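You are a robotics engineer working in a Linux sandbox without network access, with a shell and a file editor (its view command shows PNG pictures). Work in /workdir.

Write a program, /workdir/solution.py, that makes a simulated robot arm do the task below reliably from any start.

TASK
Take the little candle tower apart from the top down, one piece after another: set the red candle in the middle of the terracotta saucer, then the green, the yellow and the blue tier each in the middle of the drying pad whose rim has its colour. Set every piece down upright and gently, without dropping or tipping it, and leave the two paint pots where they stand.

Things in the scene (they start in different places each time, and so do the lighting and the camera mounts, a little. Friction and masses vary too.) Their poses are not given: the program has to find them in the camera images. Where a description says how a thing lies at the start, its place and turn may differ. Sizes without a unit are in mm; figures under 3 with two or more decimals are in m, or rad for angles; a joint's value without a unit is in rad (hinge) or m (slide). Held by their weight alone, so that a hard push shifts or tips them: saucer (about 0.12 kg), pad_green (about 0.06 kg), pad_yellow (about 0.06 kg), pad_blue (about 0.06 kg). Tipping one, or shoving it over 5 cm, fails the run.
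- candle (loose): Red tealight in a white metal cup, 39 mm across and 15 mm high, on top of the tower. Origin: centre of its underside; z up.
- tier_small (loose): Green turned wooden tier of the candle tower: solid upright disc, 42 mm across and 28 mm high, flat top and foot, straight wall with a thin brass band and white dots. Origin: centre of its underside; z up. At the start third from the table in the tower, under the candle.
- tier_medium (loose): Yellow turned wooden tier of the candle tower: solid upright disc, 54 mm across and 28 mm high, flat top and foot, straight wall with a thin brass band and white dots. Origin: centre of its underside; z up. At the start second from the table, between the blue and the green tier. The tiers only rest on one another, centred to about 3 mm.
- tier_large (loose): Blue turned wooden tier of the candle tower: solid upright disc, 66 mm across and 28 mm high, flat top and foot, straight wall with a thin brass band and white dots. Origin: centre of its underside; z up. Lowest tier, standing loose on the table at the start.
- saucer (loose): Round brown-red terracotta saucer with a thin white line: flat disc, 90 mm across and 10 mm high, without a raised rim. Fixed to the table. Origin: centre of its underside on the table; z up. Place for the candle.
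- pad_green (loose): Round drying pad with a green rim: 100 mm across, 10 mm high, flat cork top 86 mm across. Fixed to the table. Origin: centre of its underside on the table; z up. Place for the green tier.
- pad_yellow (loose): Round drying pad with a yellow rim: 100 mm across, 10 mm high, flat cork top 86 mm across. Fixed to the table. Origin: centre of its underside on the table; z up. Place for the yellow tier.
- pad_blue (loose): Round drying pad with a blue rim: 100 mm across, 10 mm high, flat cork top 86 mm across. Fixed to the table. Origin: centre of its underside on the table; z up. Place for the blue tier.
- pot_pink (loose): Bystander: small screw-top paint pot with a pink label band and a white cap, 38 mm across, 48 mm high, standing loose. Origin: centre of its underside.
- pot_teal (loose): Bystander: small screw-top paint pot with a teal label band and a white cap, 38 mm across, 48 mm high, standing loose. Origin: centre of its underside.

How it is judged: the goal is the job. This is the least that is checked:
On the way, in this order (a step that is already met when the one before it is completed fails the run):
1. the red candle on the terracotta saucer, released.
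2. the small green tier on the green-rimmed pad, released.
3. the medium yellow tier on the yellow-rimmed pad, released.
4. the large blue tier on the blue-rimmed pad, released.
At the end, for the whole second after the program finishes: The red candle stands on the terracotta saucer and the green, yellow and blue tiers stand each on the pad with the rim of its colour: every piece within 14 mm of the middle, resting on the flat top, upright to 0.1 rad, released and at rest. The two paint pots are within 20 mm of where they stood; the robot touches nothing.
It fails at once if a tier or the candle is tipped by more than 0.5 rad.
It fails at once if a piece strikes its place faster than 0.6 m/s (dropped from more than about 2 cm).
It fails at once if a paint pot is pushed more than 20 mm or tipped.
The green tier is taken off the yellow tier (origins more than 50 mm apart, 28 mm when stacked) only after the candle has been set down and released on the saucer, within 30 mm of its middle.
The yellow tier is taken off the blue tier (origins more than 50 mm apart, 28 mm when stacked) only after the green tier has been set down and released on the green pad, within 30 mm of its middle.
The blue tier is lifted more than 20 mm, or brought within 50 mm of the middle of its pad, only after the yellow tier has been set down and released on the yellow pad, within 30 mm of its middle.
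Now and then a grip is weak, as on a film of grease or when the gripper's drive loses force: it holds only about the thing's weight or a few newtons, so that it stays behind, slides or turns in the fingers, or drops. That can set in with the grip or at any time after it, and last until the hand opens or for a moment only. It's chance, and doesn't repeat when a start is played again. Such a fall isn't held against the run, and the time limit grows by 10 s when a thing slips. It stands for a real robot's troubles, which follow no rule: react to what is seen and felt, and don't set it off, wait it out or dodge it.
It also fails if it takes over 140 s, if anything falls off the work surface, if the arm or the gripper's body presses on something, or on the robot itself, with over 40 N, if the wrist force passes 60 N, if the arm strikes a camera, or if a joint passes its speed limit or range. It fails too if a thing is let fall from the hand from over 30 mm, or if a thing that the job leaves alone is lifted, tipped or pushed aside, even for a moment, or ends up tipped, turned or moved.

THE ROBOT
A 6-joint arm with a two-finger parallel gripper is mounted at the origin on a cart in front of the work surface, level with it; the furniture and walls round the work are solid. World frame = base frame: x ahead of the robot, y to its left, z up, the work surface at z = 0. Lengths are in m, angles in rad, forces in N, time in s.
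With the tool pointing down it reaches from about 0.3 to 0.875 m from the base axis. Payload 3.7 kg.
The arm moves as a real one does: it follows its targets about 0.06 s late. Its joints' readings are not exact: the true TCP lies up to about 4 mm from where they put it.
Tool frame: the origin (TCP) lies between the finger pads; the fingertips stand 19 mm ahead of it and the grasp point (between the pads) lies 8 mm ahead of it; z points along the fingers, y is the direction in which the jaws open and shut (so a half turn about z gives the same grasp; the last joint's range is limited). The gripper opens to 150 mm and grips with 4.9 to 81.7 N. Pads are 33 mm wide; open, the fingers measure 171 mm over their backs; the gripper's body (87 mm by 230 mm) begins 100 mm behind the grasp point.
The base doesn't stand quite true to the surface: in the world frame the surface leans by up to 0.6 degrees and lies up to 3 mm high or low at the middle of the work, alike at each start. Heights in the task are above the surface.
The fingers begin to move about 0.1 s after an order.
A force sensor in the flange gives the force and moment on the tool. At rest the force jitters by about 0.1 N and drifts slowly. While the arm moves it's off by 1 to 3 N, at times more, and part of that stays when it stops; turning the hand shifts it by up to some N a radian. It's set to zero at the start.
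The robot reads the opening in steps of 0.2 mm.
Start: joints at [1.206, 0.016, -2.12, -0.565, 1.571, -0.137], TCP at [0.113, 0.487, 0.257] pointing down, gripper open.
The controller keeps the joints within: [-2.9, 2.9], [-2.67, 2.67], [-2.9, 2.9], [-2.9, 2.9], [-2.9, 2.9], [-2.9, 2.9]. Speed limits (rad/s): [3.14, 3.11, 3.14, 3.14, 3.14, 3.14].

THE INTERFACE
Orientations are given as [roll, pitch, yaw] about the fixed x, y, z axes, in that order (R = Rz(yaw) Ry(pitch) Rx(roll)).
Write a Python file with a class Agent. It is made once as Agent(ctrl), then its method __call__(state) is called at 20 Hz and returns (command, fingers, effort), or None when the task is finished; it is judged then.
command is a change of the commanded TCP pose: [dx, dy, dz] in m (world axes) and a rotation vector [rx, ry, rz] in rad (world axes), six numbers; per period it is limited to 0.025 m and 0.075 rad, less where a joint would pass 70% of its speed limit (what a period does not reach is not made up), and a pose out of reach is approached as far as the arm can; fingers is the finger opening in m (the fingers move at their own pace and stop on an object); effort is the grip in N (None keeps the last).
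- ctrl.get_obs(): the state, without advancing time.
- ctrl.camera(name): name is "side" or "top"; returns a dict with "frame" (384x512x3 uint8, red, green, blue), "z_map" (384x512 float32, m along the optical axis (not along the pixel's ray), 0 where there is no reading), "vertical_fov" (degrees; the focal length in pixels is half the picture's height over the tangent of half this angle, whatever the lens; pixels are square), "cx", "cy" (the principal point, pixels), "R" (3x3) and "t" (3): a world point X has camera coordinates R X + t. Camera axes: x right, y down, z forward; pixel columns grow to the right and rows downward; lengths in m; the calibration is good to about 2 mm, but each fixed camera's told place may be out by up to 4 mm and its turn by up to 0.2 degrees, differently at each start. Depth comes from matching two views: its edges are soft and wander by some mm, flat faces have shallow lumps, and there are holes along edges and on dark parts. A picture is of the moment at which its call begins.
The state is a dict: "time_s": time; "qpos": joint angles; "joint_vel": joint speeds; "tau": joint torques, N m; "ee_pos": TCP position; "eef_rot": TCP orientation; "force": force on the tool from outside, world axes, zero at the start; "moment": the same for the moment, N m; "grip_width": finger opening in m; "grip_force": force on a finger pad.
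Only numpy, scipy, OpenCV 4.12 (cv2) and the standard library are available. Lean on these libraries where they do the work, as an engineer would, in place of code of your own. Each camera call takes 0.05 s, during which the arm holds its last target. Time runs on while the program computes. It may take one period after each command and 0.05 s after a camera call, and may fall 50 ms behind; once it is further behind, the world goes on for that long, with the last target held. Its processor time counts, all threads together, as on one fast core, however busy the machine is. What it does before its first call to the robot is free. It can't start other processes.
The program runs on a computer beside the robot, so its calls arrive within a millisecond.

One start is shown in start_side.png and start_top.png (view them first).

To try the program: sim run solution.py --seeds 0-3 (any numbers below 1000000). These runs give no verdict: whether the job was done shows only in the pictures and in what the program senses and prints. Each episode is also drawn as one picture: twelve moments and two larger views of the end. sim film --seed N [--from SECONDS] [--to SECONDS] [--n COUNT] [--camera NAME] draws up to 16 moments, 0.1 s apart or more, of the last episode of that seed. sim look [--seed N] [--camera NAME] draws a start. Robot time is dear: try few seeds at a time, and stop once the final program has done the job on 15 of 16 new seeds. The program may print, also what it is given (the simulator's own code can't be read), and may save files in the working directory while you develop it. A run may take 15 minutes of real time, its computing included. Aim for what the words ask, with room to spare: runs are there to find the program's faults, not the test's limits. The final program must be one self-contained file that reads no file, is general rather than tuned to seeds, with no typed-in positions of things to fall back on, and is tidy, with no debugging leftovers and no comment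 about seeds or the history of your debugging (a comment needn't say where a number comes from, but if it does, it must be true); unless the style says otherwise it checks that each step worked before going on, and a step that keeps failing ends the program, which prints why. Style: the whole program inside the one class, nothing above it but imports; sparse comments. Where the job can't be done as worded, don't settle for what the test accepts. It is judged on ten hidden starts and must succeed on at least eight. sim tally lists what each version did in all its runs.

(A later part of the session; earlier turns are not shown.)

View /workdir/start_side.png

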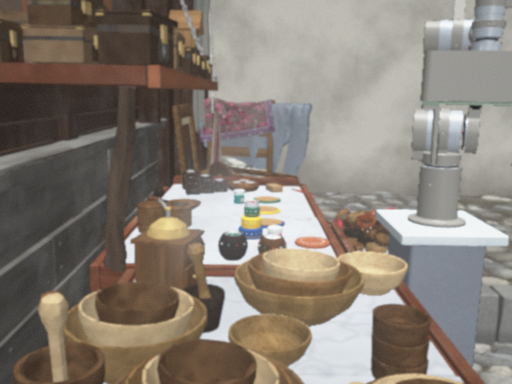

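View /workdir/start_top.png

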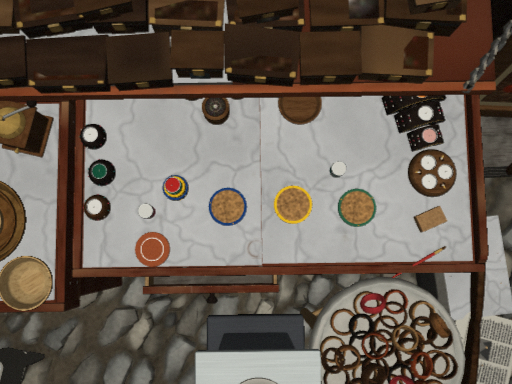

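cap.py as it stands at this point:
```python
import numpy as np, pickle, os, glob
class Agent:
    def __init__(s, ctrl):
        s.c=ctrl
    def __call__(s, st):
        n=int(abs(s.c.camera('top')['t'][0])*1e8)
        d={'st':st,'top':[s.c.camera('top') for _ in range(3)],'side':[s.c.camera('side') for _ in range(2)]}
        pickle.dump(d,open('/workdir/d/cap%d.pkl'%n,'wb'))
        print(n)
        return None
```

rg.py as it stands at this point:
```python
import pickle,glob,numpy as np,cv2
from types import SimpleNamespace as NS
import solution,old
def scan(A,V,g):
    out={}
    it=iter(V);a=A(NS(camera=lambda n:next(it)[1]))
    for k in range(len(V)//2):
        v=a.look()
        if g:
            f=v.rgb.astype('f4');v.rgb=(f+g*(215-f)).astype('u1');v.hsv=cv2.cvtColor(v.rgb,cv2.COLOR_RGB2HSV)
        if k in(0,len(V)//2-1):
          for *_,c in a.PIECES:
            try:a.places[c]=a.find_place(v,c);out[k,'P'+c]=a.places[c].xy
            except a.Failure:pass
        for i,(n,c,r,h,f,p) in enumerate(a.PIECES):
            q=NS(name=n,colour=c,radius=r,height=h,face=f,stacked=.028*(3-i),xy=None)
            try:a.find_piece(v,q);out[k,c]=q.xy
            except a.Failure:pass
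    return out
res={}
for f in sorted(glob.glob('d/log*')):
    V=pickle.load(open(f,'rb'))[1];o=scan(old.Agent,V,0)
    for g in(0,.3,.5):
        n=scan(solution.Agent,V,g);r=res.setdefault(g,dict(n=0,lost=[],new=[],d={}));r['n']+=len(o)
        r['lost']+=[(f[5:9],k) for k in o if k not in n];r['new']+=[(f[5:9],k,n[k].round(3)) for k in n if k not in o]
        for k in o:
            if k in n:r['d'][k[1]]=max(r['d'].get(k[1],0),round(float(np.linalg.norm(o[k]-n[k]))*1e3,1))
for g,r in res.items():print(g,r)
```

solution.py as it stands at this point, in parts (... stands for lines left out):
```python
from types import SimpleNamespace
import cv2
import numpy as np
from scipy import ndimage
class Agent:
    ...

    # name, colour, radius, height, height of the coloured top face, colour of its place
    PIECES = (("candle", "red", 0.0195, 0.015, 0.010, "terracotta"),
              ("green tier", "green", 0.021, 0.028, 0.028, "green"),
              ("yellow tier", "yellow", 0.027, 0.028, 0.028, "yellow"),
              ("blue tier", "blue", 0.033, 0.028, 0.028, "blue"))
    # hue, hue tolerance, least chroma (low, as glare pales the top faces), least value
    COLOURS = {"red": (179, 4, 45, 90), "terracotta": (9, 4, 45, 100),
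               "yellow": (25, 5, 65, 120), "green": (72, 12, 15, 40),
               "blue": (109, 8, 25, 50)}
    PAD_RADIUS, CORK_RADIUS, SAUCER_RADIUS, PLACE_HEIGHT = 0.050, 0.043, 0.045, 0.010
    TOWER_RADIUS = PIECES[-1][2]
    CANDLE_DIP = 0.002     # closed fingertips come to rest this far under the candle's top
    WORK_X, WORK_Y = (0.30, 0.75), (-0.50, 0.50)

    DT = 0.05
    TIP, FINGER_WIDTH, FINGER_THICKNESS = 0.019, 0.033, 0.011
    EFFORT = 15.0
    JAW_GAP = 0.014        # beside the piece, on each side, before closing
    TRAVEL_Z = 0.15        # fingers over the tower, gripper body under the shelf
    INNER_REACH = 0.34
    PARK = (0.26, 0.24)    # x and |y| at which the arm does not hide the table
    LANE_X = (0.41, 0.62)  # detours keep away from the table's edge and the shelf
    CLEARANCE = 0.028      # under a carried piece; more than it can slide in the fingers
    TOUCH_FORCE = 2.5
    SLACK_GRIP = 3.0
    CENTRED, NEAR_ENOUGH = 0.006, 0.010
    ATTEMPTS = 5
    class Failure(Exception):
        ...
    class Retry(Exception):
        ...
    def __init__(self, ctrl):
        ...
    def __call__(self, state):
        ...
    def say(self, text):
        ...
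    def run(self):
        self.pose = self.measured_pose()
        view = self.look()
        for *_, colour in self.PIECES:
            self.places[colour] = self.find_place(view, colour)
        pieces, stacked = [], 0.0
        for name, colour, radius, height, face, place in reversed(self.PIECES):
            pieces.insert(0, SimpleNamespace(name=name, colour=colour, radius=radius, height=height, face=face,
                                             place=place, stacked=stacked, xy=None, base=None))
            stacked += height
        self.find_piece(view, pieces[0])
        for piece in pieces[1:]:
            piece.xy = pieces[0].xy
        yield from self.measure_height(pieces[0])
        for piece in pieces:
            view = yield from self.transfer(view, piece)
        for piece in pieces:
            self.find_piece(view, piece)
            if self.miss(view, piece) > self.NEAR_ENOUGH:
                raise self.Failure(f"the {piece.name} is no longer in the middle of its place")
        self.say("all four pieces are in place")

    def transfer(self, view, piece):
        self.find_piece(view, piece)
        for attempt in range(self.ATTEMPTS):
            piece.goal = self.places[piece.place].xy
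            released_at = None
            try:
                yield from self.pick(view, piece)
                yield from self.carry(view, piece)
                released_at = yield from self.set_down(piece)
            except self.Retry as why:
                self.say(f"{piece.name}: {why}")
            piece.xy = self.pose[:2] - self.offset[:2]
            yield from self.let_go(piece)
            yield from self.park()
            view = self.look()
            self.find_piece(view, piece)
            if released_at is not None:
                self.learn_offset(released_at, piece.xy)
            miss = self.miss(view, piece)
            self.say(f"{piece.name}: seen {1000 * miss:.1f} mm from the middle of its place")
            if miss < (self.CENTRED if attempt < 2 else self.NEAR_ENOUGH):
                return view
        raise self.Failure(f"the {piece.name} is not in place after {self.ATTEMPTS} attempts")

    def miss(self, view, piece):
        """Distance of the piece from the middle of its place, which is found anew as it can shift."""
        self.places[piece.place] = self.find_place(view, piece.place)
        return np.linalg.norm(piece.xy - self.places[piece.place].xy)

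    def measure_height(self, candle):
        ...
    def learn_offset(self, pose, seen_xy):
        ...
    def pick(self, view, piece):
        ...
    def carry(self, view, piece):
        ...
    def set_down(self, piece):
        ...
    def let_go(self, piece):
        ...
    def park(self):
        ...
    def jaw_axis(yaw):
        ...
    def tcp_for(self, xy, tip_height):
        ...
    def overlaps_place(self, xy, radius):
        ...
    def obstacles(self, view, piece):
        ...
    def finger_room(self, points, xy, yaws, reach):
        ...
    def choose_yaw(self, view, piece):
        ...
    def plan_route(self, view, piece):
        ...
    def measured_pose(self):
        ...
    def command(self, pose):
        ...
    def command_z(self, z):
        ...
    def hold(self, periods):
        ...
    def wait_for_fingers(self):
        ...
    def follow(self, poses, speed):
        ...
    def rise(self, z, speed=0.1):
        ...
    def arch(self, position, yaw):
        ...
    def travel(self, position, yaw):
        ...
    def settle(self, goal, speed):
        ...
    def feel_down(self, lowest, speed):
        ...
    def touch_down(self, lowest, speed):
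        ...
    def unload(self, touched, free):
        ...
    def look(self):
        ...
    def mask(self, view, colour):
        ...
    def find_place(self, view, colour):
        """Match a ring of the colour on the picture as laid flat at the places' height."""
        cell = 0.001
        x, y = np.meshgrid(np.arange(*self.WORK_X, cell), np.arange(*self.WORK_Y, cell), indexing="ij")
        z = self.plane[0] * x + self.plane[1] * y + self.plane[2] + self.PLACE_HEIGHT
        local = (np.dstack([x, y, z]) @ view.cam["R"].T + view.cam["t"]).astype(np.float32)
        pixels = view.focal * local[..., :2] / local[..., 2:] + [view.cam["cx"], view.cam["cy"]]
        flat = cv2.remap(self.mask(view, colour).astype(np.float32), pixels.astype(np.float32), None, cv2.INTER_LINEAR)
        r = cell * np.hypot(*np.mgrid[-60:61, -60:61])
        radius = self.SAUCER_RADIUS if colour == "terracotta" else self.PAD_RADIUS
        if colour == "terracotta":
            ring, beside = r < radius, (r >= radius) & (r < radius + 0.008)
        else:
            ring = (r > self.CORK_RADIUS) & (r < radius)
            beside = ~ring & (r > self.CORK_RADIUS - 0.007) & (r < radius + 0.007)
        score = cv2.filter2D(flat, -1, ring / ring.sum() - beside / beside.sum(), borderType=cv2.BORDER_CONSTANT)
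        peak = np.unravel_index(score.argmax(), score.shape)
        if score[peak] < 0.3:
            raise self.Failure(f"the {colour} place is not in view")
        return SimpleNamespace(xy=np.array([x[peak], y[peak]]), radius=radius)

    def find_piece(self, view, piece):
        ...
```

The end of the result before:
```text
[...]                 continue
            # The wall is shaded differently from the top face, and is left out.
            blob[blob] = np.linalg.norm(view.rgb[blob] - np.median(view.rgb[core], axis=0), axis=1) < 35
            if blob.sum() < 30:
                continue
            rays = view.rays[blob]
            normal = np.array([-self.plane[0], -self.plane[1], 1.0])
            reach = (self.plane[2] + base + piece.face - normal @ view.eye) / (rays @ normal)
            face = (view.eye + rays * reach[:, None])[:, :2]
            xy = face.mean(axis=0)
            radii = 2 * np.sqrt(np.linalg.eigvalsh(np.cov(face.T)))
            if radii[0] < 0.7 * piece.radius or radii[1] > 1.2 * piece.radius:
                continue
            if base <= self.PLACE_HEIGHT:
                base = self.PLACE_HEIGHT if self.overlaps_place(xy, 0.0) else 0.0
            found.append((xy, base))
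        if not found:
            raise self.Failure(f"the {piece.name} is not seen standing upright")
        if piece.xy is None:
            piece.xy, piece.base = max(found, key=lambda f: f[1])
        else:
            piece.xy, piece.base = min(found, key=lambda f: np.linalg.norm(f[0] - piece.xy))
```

```bash
cd /workdir; sim run solution.py --seeds 200-215 | grep -v drawn | grep -v "printed:" | sed 's/ from the middle of its place//; s/peaks (.*): //' ; python3 - <<'E'
import cv2,glob,numpy as np
ims=[]
for s in range(200,216):
    im=cv2.imread(sorted(glob.glob(f'pics/film_*_{s}.png'))[-1])[790:1000,90:560].copy();cv2.putText(im,str(s),(5,18),0,.6,(255,0,255),2);ims.append(im)
cv2.imwrite('a.png',np.vstack([np.hstack(ims[i:i+4]) for i in range(0,16,4)]))
E
```

View /workdir/a.png

```text
seed 200: ran (52.07 s, 0.42 s of it while the program computed)
  {'wrist_N': 6.34, 'joint_speed': 0.41}
      15.9 s  candle: seen 1.5 mm
      27.1 s  green tier: seen 0.7 mm
      39.7 s  yellow tier: seen 0.7 mm
      50.5 s  blue tier: seen 1.8 mm
      50.5 s  all four pieces are in place
seed 201: ran (53.15 s, 0.35 s of it while the program computed)
  {'wrist_N': 6.46, 'joint_speed': 0.46}
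      15.1 s  candle: seen 4.9 mm
      25.9 s  green tier: seen 2.4 mm
      38.4 s  yellow tier: seen 1.0 mm
      51.5 s  blue tier: seen 2.1 mm
      51.5 s  all four pieces are in place
seed 202: ran (47.55 s, 0.5 s of it while the program computed)
  {'wrist_N': 7.97, 'joint_speed': 0.54}
      14.8 s  candle: seen 2.4 mm
      25.0 s  green tier: seen 2.0 mm
      35.3 s  yellow tier: seen 2.1 mm
      45.9 s  blue tier: seen 3.3 mm
      45.9 s  all four pieces are in place
seed 203: ran (56.96 s, 0.51 s of it while the program computed)
  {'wrist_N': 8.91, 'joint_speed': 0.48}
      15.7 s  candle: seen 7.9 mm
      24.5 s  candle: seen 0.7 mm
      34.4 s  green tier: seen 2.9 mm
      44.1 s  yellow tier: seen 1.1 mm
      55.3 s  blue tier: seen 3.0 mm
      55.3 s  all four pieces are in place
seed 204: ran (49.38 s, 0.23 s of it while the program computed)
  {'wrist_N': 8.02, 'joint_speed': 0.51}
       8.6 s  candle: it slipped out of the fingers
      10.4 s  candle: seen 255.4 mm
      20.0 s  candle: seen 150.7 mm
      30.0 s  candle: seen 148.5 mm
      38.8 s  candle: seen 148.1 mm
      48.0 s  candle: seen 147.9 mm
      48.0 s  giving up: the candle is not in place after 5 attempts
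seed 205: ran (51.2 s, 0.35 s of it while the program computed)
  {'wrist_N': 6.82, 'joint_speed': 0.54}
      14.6 s  candle: seen 2.1 mm
      25.0 s  green tier: seen 0.3 mm
      37.0 s  yellow tier: seen 3.3 mm
      49.7 s  blue tier: seen 1.9 mm
      49.7 s  all four pieces are in place
seed 206: ran (49.31 s, 0.36 s of it while the program computed)
  {'wrist_N': 6.25, 'joint_speed': 0.5}
      13.9 s  candle: seen 2.9 mm
      24.7 s  green tier: seen 3.5 mm
      35.3 s  yellow tier: seen 1.7 mm
      47.8 s  blue tier: seen 2.6 mm
      47.8 s  all four pieces are in place
seed 207: ran (52.37 s, 0.57 s of it while the program computed)
  {'wrist_N': 6.58, 'joint_speed': 0.43}
      15.0 s  candle: seen 2.7 mm
      26.0 s  green tier: seen 3.1 mm
      39.3 s  yellow tier: seen 1.7 mm
      50.8 s  blue tier: seen 1.6 mm
      50.8 s  all four pieces are in place
seed 208: ran (48.38 s, 0.33 s of it while the program computed)
  {'wrist_N': 8.11, 'joint_speed': 0.55}
      14.8 s  candle: seen 2.0 mm
      24.7 s  green tier: seen 2.0 mm
      35.1 s  yellow tier: seen 1.1 mm
      46.8 s  blue tier: seen 0.3 mm
      46.8 s  all four pieces are in place
seed 209: ran (47.62 s, 0.47 s of it while the program computed)
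  {'wrist_N': 7.22, 'joint_speed': 0.48}
      15.3 s  candle: seen 3.3 mm
      25.4 s  green tier: seen 2.9 mm
      35.2 s  yellow tier: seen 0.8 mm
      46.0 s  blue tier: seen 2.2 mm
      46.0 s  all four pieces are in place
seed 210: ran (65.39 s, 0.59 s of it while the program computed)
  {'wrist_N': 6.36, 'joint_speed': 0.41}
       9.1 s  candle: it slipped out of the fingers
      11.0 s  candle: seen 165.2 mm
      21.0 s  candle: seen 6.3 mm
      30.0 s  candle: seen 0.5 mm
      40.0 s  green tier: seen 0.7 mm
      50.5 s  yellow tier: lowered all the way without feeling its place
      52.1 s  yellow tier: seen 1.7 mm
      63.8 s  blue tier: seen 2.6 mm
      63.8 s  all four pieces are in place
seed 211: ran (48.48 s, 0.47 s of it while the program computed)
  {'wrist_N': 7.56, 'joint_speed': 0.47}
      14.3 s  candle: lowered all the way without feeling its place
      16.1 s  candle: seen 0.6 mm
      26.4 s  green tier: seen 1.0 mm
      36.2 s  yellow tier: seen 4.4 mm
      46.9 s  blue tier: seen 2.9 mm
      46.9 s  all four pieces are in place
seed 212: ran (53.33 s, 0.57 s of it while the program computed)
  {'wrist_N': 6.35, 'joint_speed': 0.49}
      15.2 s  candle: seen 1.1 mm
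      27.6 s  green tier: seen 2.7 mm
      40.0 s  yellow tier: seen 1.0 mm
      51.6 s  blue tier: seen 0.8 mm
      51.6 s  all four pieces are in place
seed 213: ran (62.77 s, 0.42 s of it while the program computed)
  {'wrist_N': 6.44, 'joint_speed': 0.49}
      16.0 s  candle: seen 7.0 mm
      24.9 s  candle: seen 0.8 mm
      35.6 s  green tier: seen 2.4 mm
      48.0 s  yellow tier: seen 2.7 mm
      61.2 s  blue tier: seen 3.0 mm
      61.2 s  all four pieces are in place
seed 214: ran (48.65 s, 0.6 s of it while the program computed)
  {'wrist_N': 6.4, 'joint_speed': 0.48}
      15.6 s  candle: seen 2.4 mm
      26.1 s  green tier: seen 2.7 mm
      36.2 s  yellow tier: seen 3.5 mm
      47.0 s  blue tier: seen 2.3 mm
      47.0 s  all four pieces are in place
seed 215: ran (48.17 s, 0.57 s of it while the program computed)
  {'wrist_N': 7.82, 'joint_speed': 0.46}
      15.0 s  candle: seen 4.7 mm
      25.1 s  green tier: seen 0.8 mm
      34.9 s  yellow tier: seen 0.8 mm
      46.5 s  blue tier: seen 1.9 mm
      46.5 s  all four pieces are in place
16 run
```

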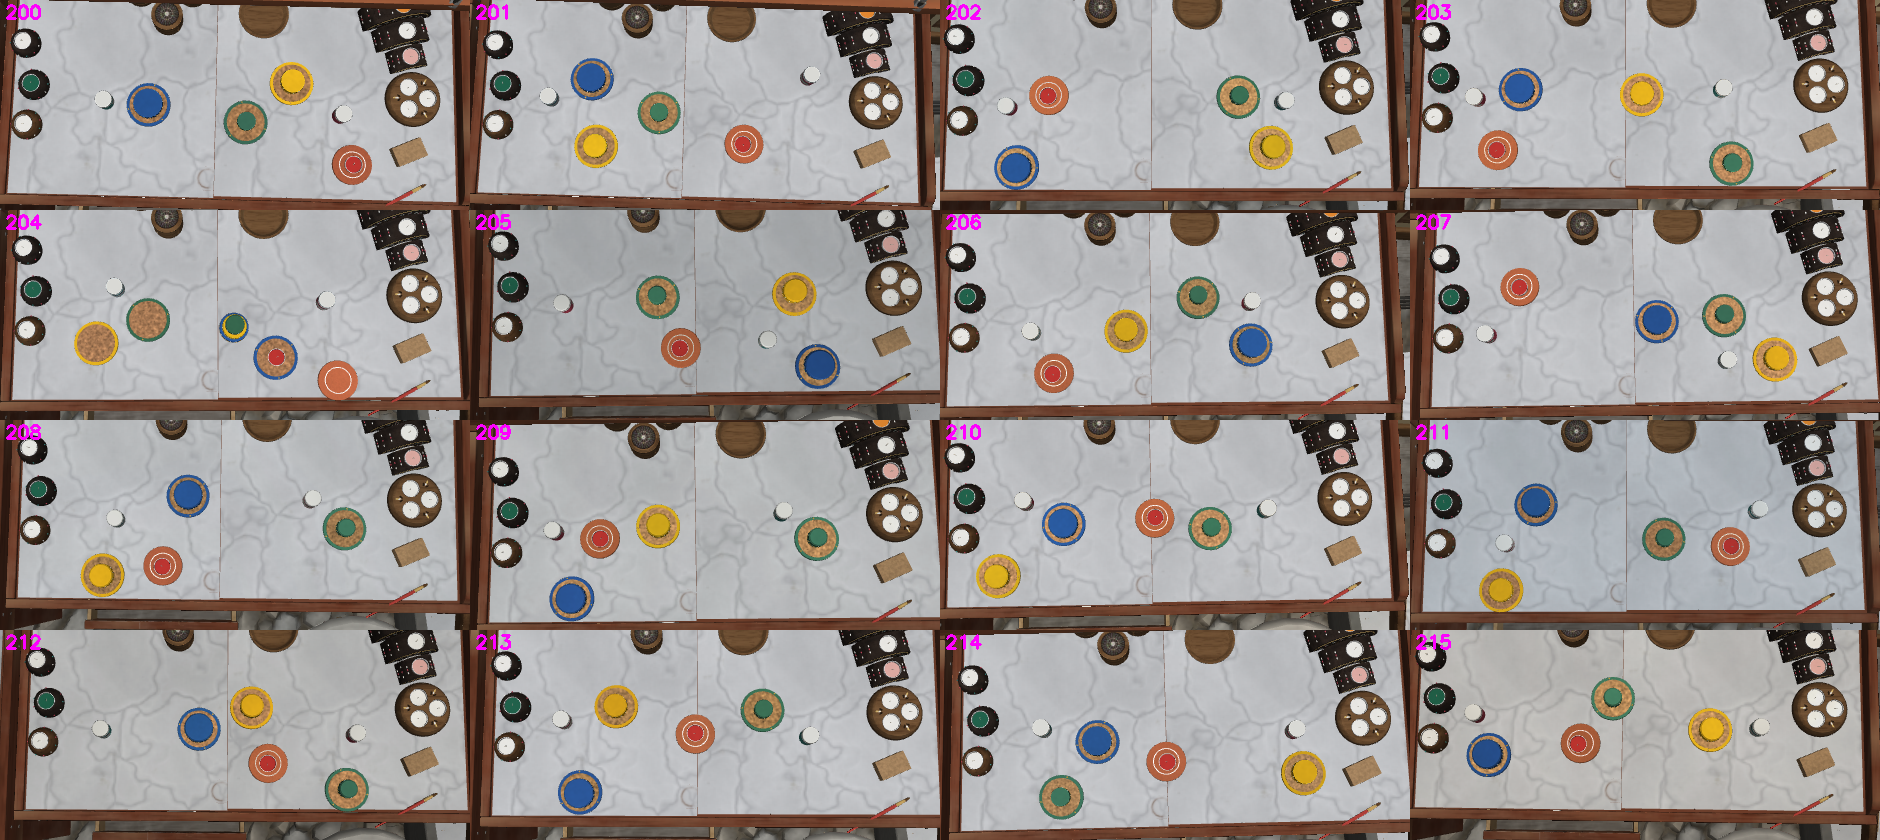

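```bash
cd /workdir; sim run cap.py --seeds 204 | grep -v peaks; mv d/cap*.pkl d/s204.pkl; sim run cap.py --seeds 300-323 | tail -1
cat > pc.py <<'E'
import pickle,glob,numpy as np,cv2
from types import SimpleNamespace as NS
from solution import Agent
np.set_printoptions(precision=2,suppress=True,linewidth=200)
f2=cv2.filter2D;S=[]
def spy(*a,**k): r=f2(*a,**k);S.append(r);return r
cv2.filter2D=spy
for f in sorted(glob.glob('d/s*.pkl')+glob.glob('d/cap*.pkl')):
    d=pickle.load(open(f,'rb'));it=iter(d['top']);a=Agent(NS(camera=lambda n:next(it)));v=a.look();r=[];hs=[]
    for c in('blue','yellow','green','terracotta'):
        q=a.places[c]=a.find_place(v,c);s=S[-1].copy();p=np.unravel_index(s.argmax(),s.shape);b=s.max();cv2.circle(s,(int(p[1]),int(p[0])),60,0,-1);r+=[b,s.max()]
        P=v.eye+v.rays*((.01-v.eye[2])/v.rays[...,2])[...,None];hs.append(np.percentile(v.hsv[np.linalg.norm(P[...,:2]-q.xy,axis=2)<.022][:,0],[10,90]).astype(int))
    p=NS(name='c',colour='red',radius=.0195,height=.015,face=.01,stacked=.084,xy=None);a.find_piece(v,p)
    print(f[2:9],np.array(r),*hs,p.base,round(min(np.linalg.norm(q.xy-a.places['terracotta'].xy) for c,q in a.places.items() if c!='terracotta'),3))
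E
python3 pc.py
```

```text
seed 204: ran (1.6 s)
  printed:
    45740
1 run
24 run
cap1096 [0.76 0.12 0.81 0.1  0.69 0.07 0.92 0.22] [14 15] [15 15] [14 15] [8 9] 0.084 0.135
cap1160 [0.77 0.13 0.8  0.09 0.65 0.06 0.91 0.24] [14 15] [14 15] [14 15] [9 9] 0.084 0.166
cap1333 [0.74 0.11 0.77 0.1  0.7  0.06 0.9  0.25] [15 16] [15 16] [15 16] [ 9 10] 0.084 0.148
cap1348 [0.75 0.12 0.78 0.1  0.67 0.07 0.93 0.17] [14 15] [14 15] [14 15] [8 9] 0.084 0.287
cap1420 [0.77 0.14 0.8  0.1  0.7  0.06 0.9  0.23] [15 16] [15 16] [15 16] [ 9 10] 0.084 0.246
cap1517 [0.75 0.13 0.8  0.1  0.64 0.08 0.92 0.24] [15 15] [15 15] [15 15] [9 9] 0.084 0.184
cap1673 [0.72 0.12 0.79 0.1  0.64 0.06 0.91 0.73] [13 14] [13 14] [13 14] [8 9] 0.084 0.123
cap1822 [0.72 0.13 0.81 0.11 0.67 0.07 0.91 0.23] [15 16] [15 16] [15 16] [8 9] 0.084 0.266
cap1934 [0.73 0.11 0.8  0.11 0.62 0.06 0.91 0.25] [14 15] [14 15] [14 15] [7 8] 0.084 0.165
cap1978 [0.73 0.11 0.68 0.1  0.64 0.08 0.93 0.56] [13 14] [13 14] [13 14] [8 8] 0.084 0.317
cap2173 [0.76 0.1  0.78 0.09 0.63 0.06 0.93 0.7 ] [13 14] [13 14] [13 14] [8 9] 0.084 0.178
cap2193 [0.74 0.12 0.76 0.09 0.69 0.07 0.91 0.26] [16 17] [16 17] [16 17] [9 9] 0.084 0.178
cap3262 [0.74 0.13 0.8  0.09 0.67 0.07 0.86 0.22] [15 16] [15 16] [15 16] [8 9] 0.084 0.342
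cap3425 [0.75 0.13 0.61 0.1  0.67 0.07 0.92 0.24] [14 15] [14 15] [14 15] [8 8] 0.084 0.132
cap3635 [0.76 0.11 0.76 0.1  0.71 0.06 0.93 0.19] [14 15] [14 15] [15 15] [8 9] 0.084 0.129
cap3992 [0.71 0.12 0.75 0.09 0.66 0.06 0.86 0.71] [13 14] [13 14] [13 14] [7 8] 0.084 0.193
cap4856 [0.73 0.13 0.8  0.12 0.65 0.07 0.93 0.35] [13 14] [13 14] [13 14] [9 9] 0.084 0.168
cap5306 [0.74 0.13 0.79 0.1  0.67 0.06 0.91 0.37] [13 14] [13 14] [13 14] [9 9] 0.084 0.197
cap6059 [0.75 0.12 0.8  0.11 0.67 0.09 0.91 0.24] [14 15] [14 15] [14 15] [8 9] 0.084 0.131
cap6123 [0.73 0.13 0.8  0.1  0.65 0.06 0.91 0.66] [13 14] [13 14] [13 14] [8 9] 0.084 0.154
cap6513 [0.73 0.1  0.8  0.09 0.65 0.07 0.91 0.22] [16 16] [16 16] [16 16] [8 9] 0.084 0.197
cap6782 [0.79 0.11 0.77 0.1  0.69 0.07 0.92 0.19] [16 16] [16 16] [16 16] [8 9] 0.084 0.145
cap6895 [0.76 0.12 0.8  0.1  0.66 0.06 0.9  0.2 ] [15 16] [15 16] [15 16] [9 9] 0.084 0.146
cap8628 [0.74 0.11 0.81 0.1  0.65 0.06 0.91 0.22] [14 15] [14 15] [14 15] [8 9] 0.084 0.169
s0.pkl [0.78 0.13 0.81 0.11 0.67 0.07 0.93 0.19] [14 15] [14 15] [14 15] [9 9] 0.084 0.141
s1.pkl [0.74 0.12 0.8  0.1  0.69 0.06 0.93 0.22] [14 15] [14 15] [15 15] [8 9] 0.084 0.234
s10.pkl [0.77 0.14 0.79 0.1  0.66 0.07 0.9  0.22] [16 17] [16 17] [16 17] [9 9] 0.084 0.144
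s11.pkl [0.76 0.13 0.79 0.1  0.69 0.06 0.92 0.18] [15 16] [15 16] [15 16] [8 9] 0.084 0.127
s2.pkl [0.7  0.12 0.76 0.1  0.61 0.06 0.93 0.21] [15 15] [15 15] [15 15] [9 9] 0.084 0.171
s204.pk [0.78 0.11 0.81 0.09 0.66 0.07 0.89 0.78] [13 13] [13 13] [13 13] [8 8] 0.084 0.148
s3.pkl [0.78 0.12 0.76 0.09 0.68 0.07 0.85 0.23] [13 14] [13 14] [13 14] [ 9 10] 0.084 0.239
s4.pkl [0.77 0.13 0.79 0.1  0.67 0.06 0.91 0.2 ] [14 15] [14 15] [14 15] [8 8] 0.084 0.14
s5.pkl [0.75 0.14 0.81 0.11 0.68 0.07 0.93 0.22] [15 16] [15 16] [15 16] [ 9 10] 0.084 0.3
s6.pkl [0.73 0.13 0.8  0.1  0.68 0.08 0.93 0.24] [15 16] [15 16] [15 16] [8 8] 0.084 0.187
s7.pkl [0.77 0.1  0.81 0.1  0.66 0.06 0.91 0.22] [15 15] [15 15] [14 15] [9 9] 0.084 0.146
s8.pkl [0.75 0.09 0.78 0.09 0.67 0.07 0.92 0.23] [16 17] [16 17] [16 17] [ 9 10] 0.084 0.177
s9.pkl [0.74 0.11 0.8  0.1  0.68 0.07 0.91 0.21] [15 16] [15 16] [15 16] [8 9] 0.084 0.153
```

```bash
cd /workdir; cat > hu.py <<'E'
import pickle,glob,numpy as np,cv2
from types import SimpleNamespace as NS
from solution import Agent
R={}
for f in sorted(glob.glob('d/s*.pkl')+glob.glob('d/cap*.pkl')):
    d=pickle.load(open(f,'rb'));it=iter(d['top']);a=Agent(NS(camera=lambda n:next(it)));v=a.look()
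    H=cv2.cvtColor(v.rgb.astype('f4'),cv2.COLOR_RGB2HSV)[...,0]/2;H[H>150]-=180;C=np.ptp(v.rgb,axis=2)
    def ring(xy,z,r0,r1):
        P=v.eye+v.rays*((z+a.plane@[*xy,1]-v.eye[2])/v.rays[...,2])[...,None];r=np.linalg.norm(P[...,:2]-xy,axis=2);return (r>=r0)&(r<r1)
    def add(n,m): R.setdefault(n,[]).append([*np.percentile(H[m],[10,50,90]),np.median(C[m]),np.median(v.hsv[m][:,2])])
    for c in('blue','yellow','green','terracotta'):
        q=a.places[c]=a.find_place(v,c)
        if c=='terracotta':add(c,ring(q.xy,.01,0,.022))
        else:add('rim '+c,ring(q.xy,.01,.0455,.0475));add('cork',ring(q.xy,.01,0,.038))
    p=NS(name='c',colour='red',radius=.0195,height=.015,face=.01,stacked=.084,xy=None);a.find_piece(v,p)
    add('red',ring(p.xy,.094,.004,.013))
    m=ring(p.xy,.056,.02,.028)&(H>12)&(H<35);m&=C>=np.percentile(C[m],70);add('tier yellow',m)
    m=ring(p.xy,.028,.026,.034)&(H>95)&(H<125);m&=C>=np.percentile(C[m],70);add('tier blue',m)
for n,r in R.items():print(f'{n:12}',np.min(r,0).round(1),np.max(r,0).round(1))
E
python3 hu.py
```

```text
rim blue     [107.5 107.9 108.4  68.  124. ] [110.4 111.  111.6 126.5 169. ]
cork         [ 12.7  13.1  13.5  84.  159. ] [ 16.5  16.9  17.4 117.  201. ]
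rim yellow   [ 19.8  20.1  20.3 157.5 203. ] [ 24.2  24.8  25.3 213.  242. ]
rim green    [63.2 70.6 71.4 37.  95. ] [ 73.7  76.2  77.   63.  127. ]
terracotta   [  7.4   7.7   8.  110.  161. ] [  9.2   9.6   9.8 141.  199. ]
red          [  0.4   0.7   1.  123.  187. ] [  0.8   1.    1.3 153.  191. ]
tier yellow  [ 19.8  20.1  20.3 149.5 196. ] [ 23.4  24.3  25.1 211.  244. ]
tier blue    [107.1 107.6 108.2  70.  114. ] [110.6 111.  111.5 118.  154. ]
```

```bash
cd /workdir; cp solution.py old.py; python3 - <<'E'
s=open('solution.py').read()
def rep(a,b):
    global s
    assert s.count(a)==1,a
    s=s.replace(a,b)
rep('"terracotta": (9, 4, 45, 100)','"terracotta": (8, 3, 45, 100)')
rep('"yellow": (25, 5, 65, 120)','"yellow": (24, 5, 80, 120)')
rep('''        for *_, colour in self.PIECES:
''','''        for *_, colour in reversed(self.PIECES):    # pads first: their cork is close to terracotta
''')
rep('''        peak = np.unravel''','''        for other, place in self.places.items():
            if other != colour:
                score[np.hypot(x - place.xy[0], y - place.xy[1]) < place.radius] = 0
        peak = np.unravel''')
open('solution.py','w').write(s)
E
python3 pc.py | python3 -c "
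import sys,re,numpy as np
L=sys.stdin.readlines();A=np.array([re.search(r'\[(.*?)\]',l)[1].split() for l in L],float);print(len(L),'worst true',A.min(0)[::2],'best false',A.max(0)[1::2])"; python3 rg.py; sim run solution.py --seeds 204
```

```text
37 worst true [0.7  0.75 0.61 0.82] best false [0.14 0.12 0.09 0.29]
0 {'n': 315, 'lost': [], 'new': [], 'd': {'Pterracotta': 0, 'Pgreen': 0, 'Pyellow': 1.0, 'Pblue': 0, 'red': 0, 'green': 0, 'yellow': 0.3, 'blue': 0}}
0.3 {'n': 315, 'lost': [], 'new': [], 'd': {'Pterracotta': 1.0, 'Pgreen': 1.4, 'Pyellow': 1.4, 'Pblue': 1.0, 'red': 0.6, 'green': 0.7, 'yellow': 0.5, 'blue': 0.6}}
0.5 {'n': 315, 'lost': [('1482', (2, 'green')), ('1482', (3, 'yellow'))], 'new': [], 'd': {'Pterracotta': 1.0, 'Pgreen': 1.4, 'Pyellow': 1.4, 'Pblue': 1.4, 'red': 1.1, 'green': 0.8, 'yellow': 1.9, 'blue': 6.8}}
seed 204: ran (47.98 s, 0.78 s of it while the program computed)
  peaks (forces smoothed over 0.04 s; joint_speed as a share of its limit): {'wrist_N': 6.64, 'joint_speed': 0.5}
  printed:
      15.0 s  candle: seen 3.2 mm from the middle of its place
      24.8 s  green tier: seen 1.5 mm from the middle of its place
      35.4 s  yellow tier: seen 1.3 mm from the middle of its place
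      46.3 s  blue tier: seen 1.9 mm from the middle of its place
      46.3 s  all four pieces are in place
seed 204 drawn, picture: /workdir/pics/film_85_204.png
1 run
```

```bash
cd /workdir; sim run solution.py --seeds 400-415 | grep -v drawn | grep -v "printed:" | sed 's/ from the middle of its place//; s/peaks (.*): //' ; python3 - <<'E'
import cv2,glob,numpy as np
ims=[]
for s in range(400,416):
    im=cv2.imread(sorted(glob.glob(f'pics/film_*_{s}.png'))[-1])[790:1000,90:560].copy();cv2.putText(im,str(s),(5,18),0,.6,(255,0,255),2);ims.append(im)
cv2.imwrite('a.png',np.vstack([np.hstack(ims[i:i+4]) for i in range(0,16,4)]))
E
sim tally
```

View /workdir/a.png

```text
seed 400: ran (49.2 s, 0.6 s of it while the program computed)
  {'wrist_N': 10.93, 'joint_speed': 0.47}
      15.4 s  candle: seen 2.4 mm
      25.5 s  green tier: seen 2.8 mm
      36.1 s  yellow tier: seen 3.1 mm
      47.6 s  blue tier: seen 2.8 mm
      47.6 s  all four pieces are in place
seed 401: ran (48.41 s, 0.61 s of it while the program computed)
  {'wrist_N': 6.28, 'joint_speed': 0.42}
      15.9 s  candle: seen 4.1 mm
      26.1 s  green tier: seen 1.5 mm
      36.1 s  yellow tier: seen 2.9 mm
      46.8 s  blue tier: seen 1.6 mm
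      46.8 s  all four pieces are in place
seed 402: ran (48.73 s, 0.62 s of it while the program computed)
  {'wrist_N': 6.89, 'joint_speed': 0.53}
      14.9 s  candle: seen 4.9 mm
      26.3 s  green tier: seen 0.8 mm
      36.7 s  yellow tier: seen 1.0 mm
      47.1 s  blue tier: seen 3.9 mm
      47.1 s  all four pieces are in place
seed 403: ran (53.11 s, 0.66 s of it while the program computed)
  {'wrist_N': 7.8, 'joint_speed': 0.48}
      15.9 s  candle: seen 1.7 mm
      28.1 s  green tier: seen 2.6 mm
      40.3 s  yellow tier: seen 0.1 mm
      51.4 s  blue tier: seen 2.1 mm
      51.4 s  all four pieces are in place
seed 404: ran (47.74 s, 0.64 s of it while the program computed)
  {'wrist_N': 7.08, 'joint_speed': 0.47}
      15.0 s  candle: seen 3.9 mm
      25.2 s  green tier: seen 1.7 mm
      35.0 s  yellow tier: seen 0.5 mm
      46.1 s  blue tier: seen 0.5 mm
      46.1 s  all four pieces are in place
seed 405: ran (52.58 s, 0.72 s of it while the program computed)
  {'wrist_N': 6.55, 'joint_speed': 0.49}
      15.7 s  candle: seen 5.1 mm
      26.1 s  green tier: seen 1.5 mm
      38.2 s  yellow tier: seen 1.7 mm
      50.9 s  blue tier: seen 3.4 mm
      50.9 s  all four pieces are in place
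seed 406: ran (52.04 s, 0.64 s of it while the program computed)
  {'wrist_N': 7.77, 'joint_speed': 0.63}
      14.6 s  candle: lowered all the way without feeling its place
      16.2 s  candle: seen 1.8 mm
      28.1 s  green tier: seen 2.7 mm
      38.6 s  yellow tier: seen 1.2 mm
      50.5 s  blue tier: seen 1.9 mm
      50.5 s  all four pieces are in place
seed 407: ran (49.32 s, 0.72 s of it while the program computed)
  {'wrist_N': 8.16, 'joint_speed': 0.59}
      15.3 s  candle: seen 1.2 mm
      25.5 s  green tier: seen 1.2 mm
      35.8 s  yellow tier: seen 0.1 mm
      47.6 s  blue tier: seen 2.9 mm
      47.6 s  all four pieces are in place
seed 408: ran (49.61 s, 0.46 s of it while the program computed)
  {'wrist_N': 6.71, 'joint_speed': 0.45}
      15.9 s  candle: seen 2.7 mm
      25.9 s  green tier: seen 0.9 mm
      35.9 s  yellow tier: seen 3.2 mm
      48.0 s  blue tier: seen 0.8 mm
      48.0 s  all four pieces are in place
seed 409: ran (52.0 s, 0.55 s of it while the program computed)
  {'wrist_N': 6.37, 'joint_speed': 0.48}
      14.9 s  candle: seen 2.1 mm
      25.3 s  green tier: seen 2.5 mm
      37.8 s  yellow tier: seen 0.8 mm
      50.4 s  blue tier: seen 1.4 mm
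      50.4 s  all four pieces are in place
seed 410: ran (58.7 s, 0.7 s of it while the program computed)
  {'wrist_N': 7.66, 'joint_speed': 0.48}
      15.3 s  candle: seen 6.3 mm
      24.1 s  candle: seen 0.7 mm
      34.7 s  green tier: seen 1.8 mm
      45.9 s  yellow tier: seen 1.4 mm
      57.0 s  blue tier: seen 3.5 mm
      57.0 s  all four pieces are in place
seed 411: ran (48.1 s, 0.45 s of it while the program computed)
  {'wrist_N': 6.51, 'joint_speed': 0.57}
      15.2 s  candle: seen 4.8 mm
      25.3 s  green tier: seen 1.8 mm
      35.3 s  yellow tier: seen 2.5 mm
      46.4 s  blue tier: seen 2.6 mm
      46.4 s  all four pieces are in place
seed 412: ran (49.44 s, 0.64 s of it while the program computed)
  {'wrist_N': 7.6, 'joint_speed': 0.51}
      15.4 s  candle: seen 5.1 mm
      26.7 s  green tier: seen 1.3 mm
      37.5 s  yellow tier: seen 0.9 mm
      47.8 s  blue tier: seen 0.7 mm
      47.8 s  all four pieces are in place
seed 413: ran (51.89 s, 0.54 s of it while the program computed)
  {'wrist_N': 6.51, 'joint_speed': 0.59}
      14.2 s  candle: lowered all the way without feeling its place
      16.1 s  candle: seen 5.8 mm
      27.4 s  green tier: seen 1.3 mm
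      37.8 s  yellow tier: seen 1.0 mm
      48.3 s  blue tier: lowered all the way without feeling its place
      50.3 s  blue tier: seen 1.5 mm
      50.3 s  all four pieces are in place
seed 414: ran (51.47 s, 0.72 s of it while the program computed)
  {'wrist_N': 6.35, 'joint_speed': 0.59}
      15.5 s  candle: seen 3.0 mm
      26.2 s  green tier: seen 2.8 mm
      38.3 s  yellow tier: seen 2.8 mm
      49.7 s  blue tier: seen 1.2 mm
      49.7 s  all four pieces are in place
seed 415: ran (48.78 s, 0.73 s of it while the program computed)
  {'wrist_N': 7.13, 'joint_speed': 0.57}
      14.2 s  candle: seen 2.6 mm
      24.5 s  green tier: seen 0.9 mm
      35.4 s  yellow tier: seen 2.0 mm
      47.0 s  blue tier: seen 3.7 mm
      47.0 s  all four pieces are in place
16 run
version 1, cap.py: 2 runs, on seeds 0-1; peak wrist force 0 N, highest fall 0 mm, largest shift of a thing to be left alone 0 mm
version 2, cap.py: 37 runs, on seeds 0-11,204,300-323; peak wrist force 0 N, highest fall 0 mm, largest shift of a thing to be left alone 0 mm
version 3, dev.py: 1 runs, on seeds 0; peak wrist force 11 N, highest fall 0 mm, largest shift of a thing to be left alone 0 mm
version 4, dev.py: 6 runs, on seeds 1-6; peak wrist force 9 N, highest fall 0 mm, largest shift of a thing to be left alone 0 mm
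version 5, dev.py: 3 runs, on seeds 7-9; peak wrist force 12 N, highest fall 71 mm, largest shift of a thing to be left alone 0 mm
version 6, solution.py: 16 runs, on seeds 100-115; peak wrist force 8 N, highest fall 0 mm, largest shift of a thing to be left alone 0 mm
version 7, dev.py: 2 runs, on seeds 112,115; peak wrist force 6 N, highest fall 0 mm, largest shift of a thing to be left alone 0 mm
version 8, dev.py: 1 runs, on seeds 115; peak wrist force 9 N, highest fall 0 mm, largest shift of a thing to be left alone 0 mm
version 9, solution.py: 16 runs, on seeds 200-215; peak wrist force 9 N, highest fall 0 mm, largest shift of a thing to be left alone 0 mm
version 10, solution.py as it stands: 17 runs, on seeds 204,400-415; peak wrist force 11 N, highest fall 0 mm, largest shift of a thing to be left alone 0 mm
```

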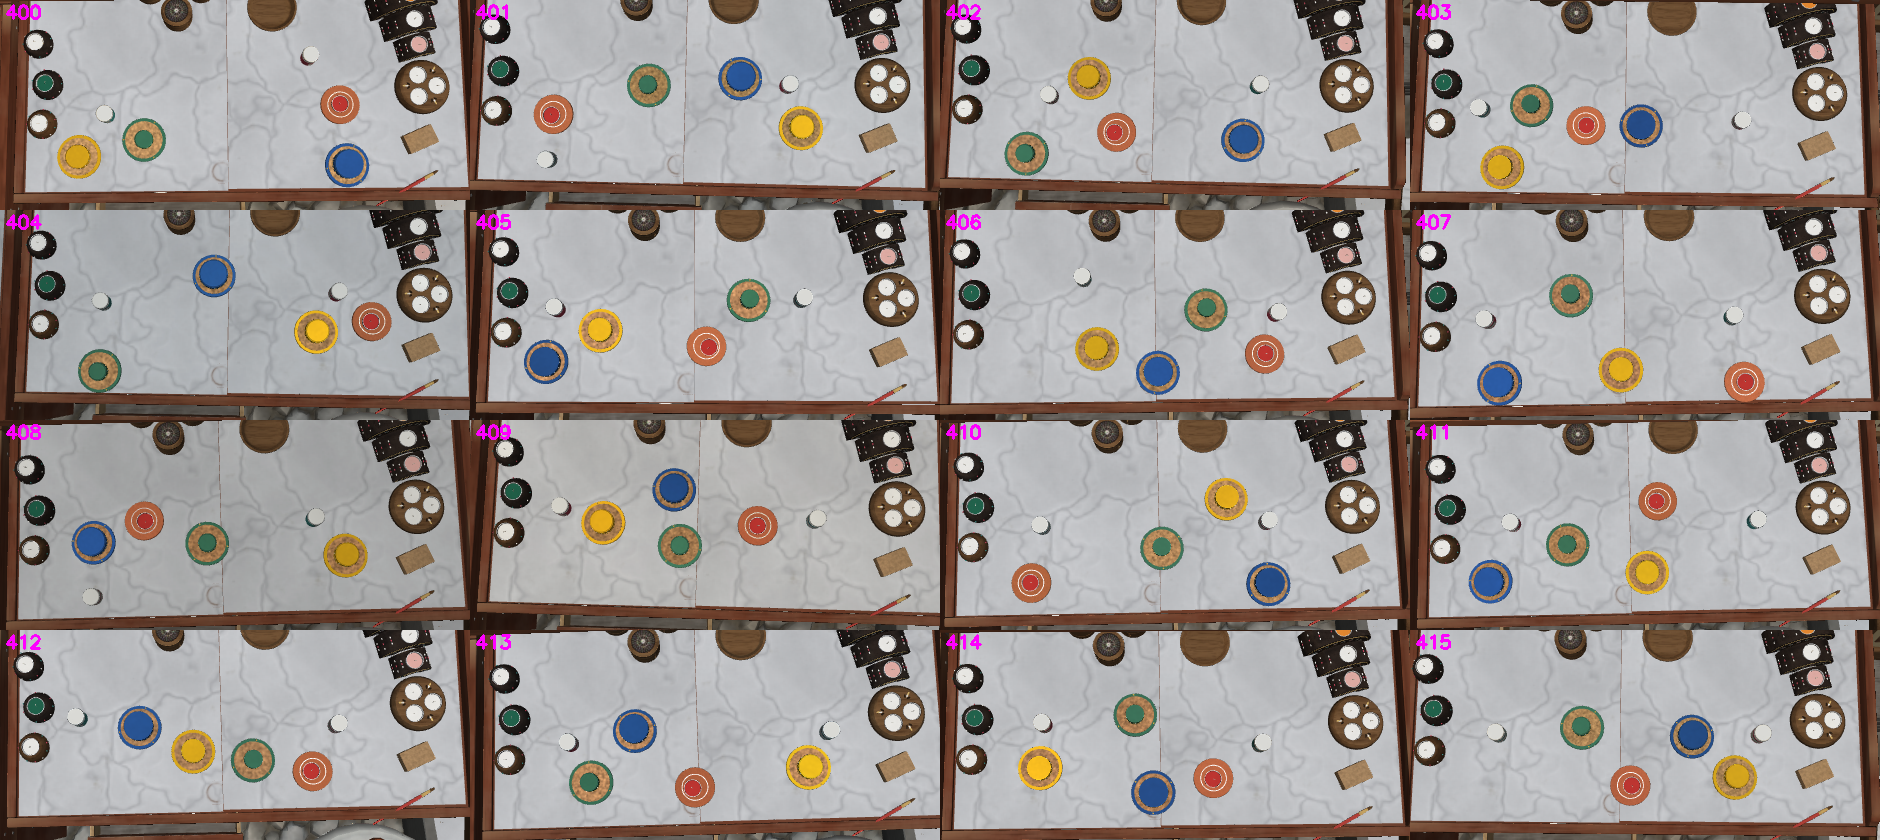

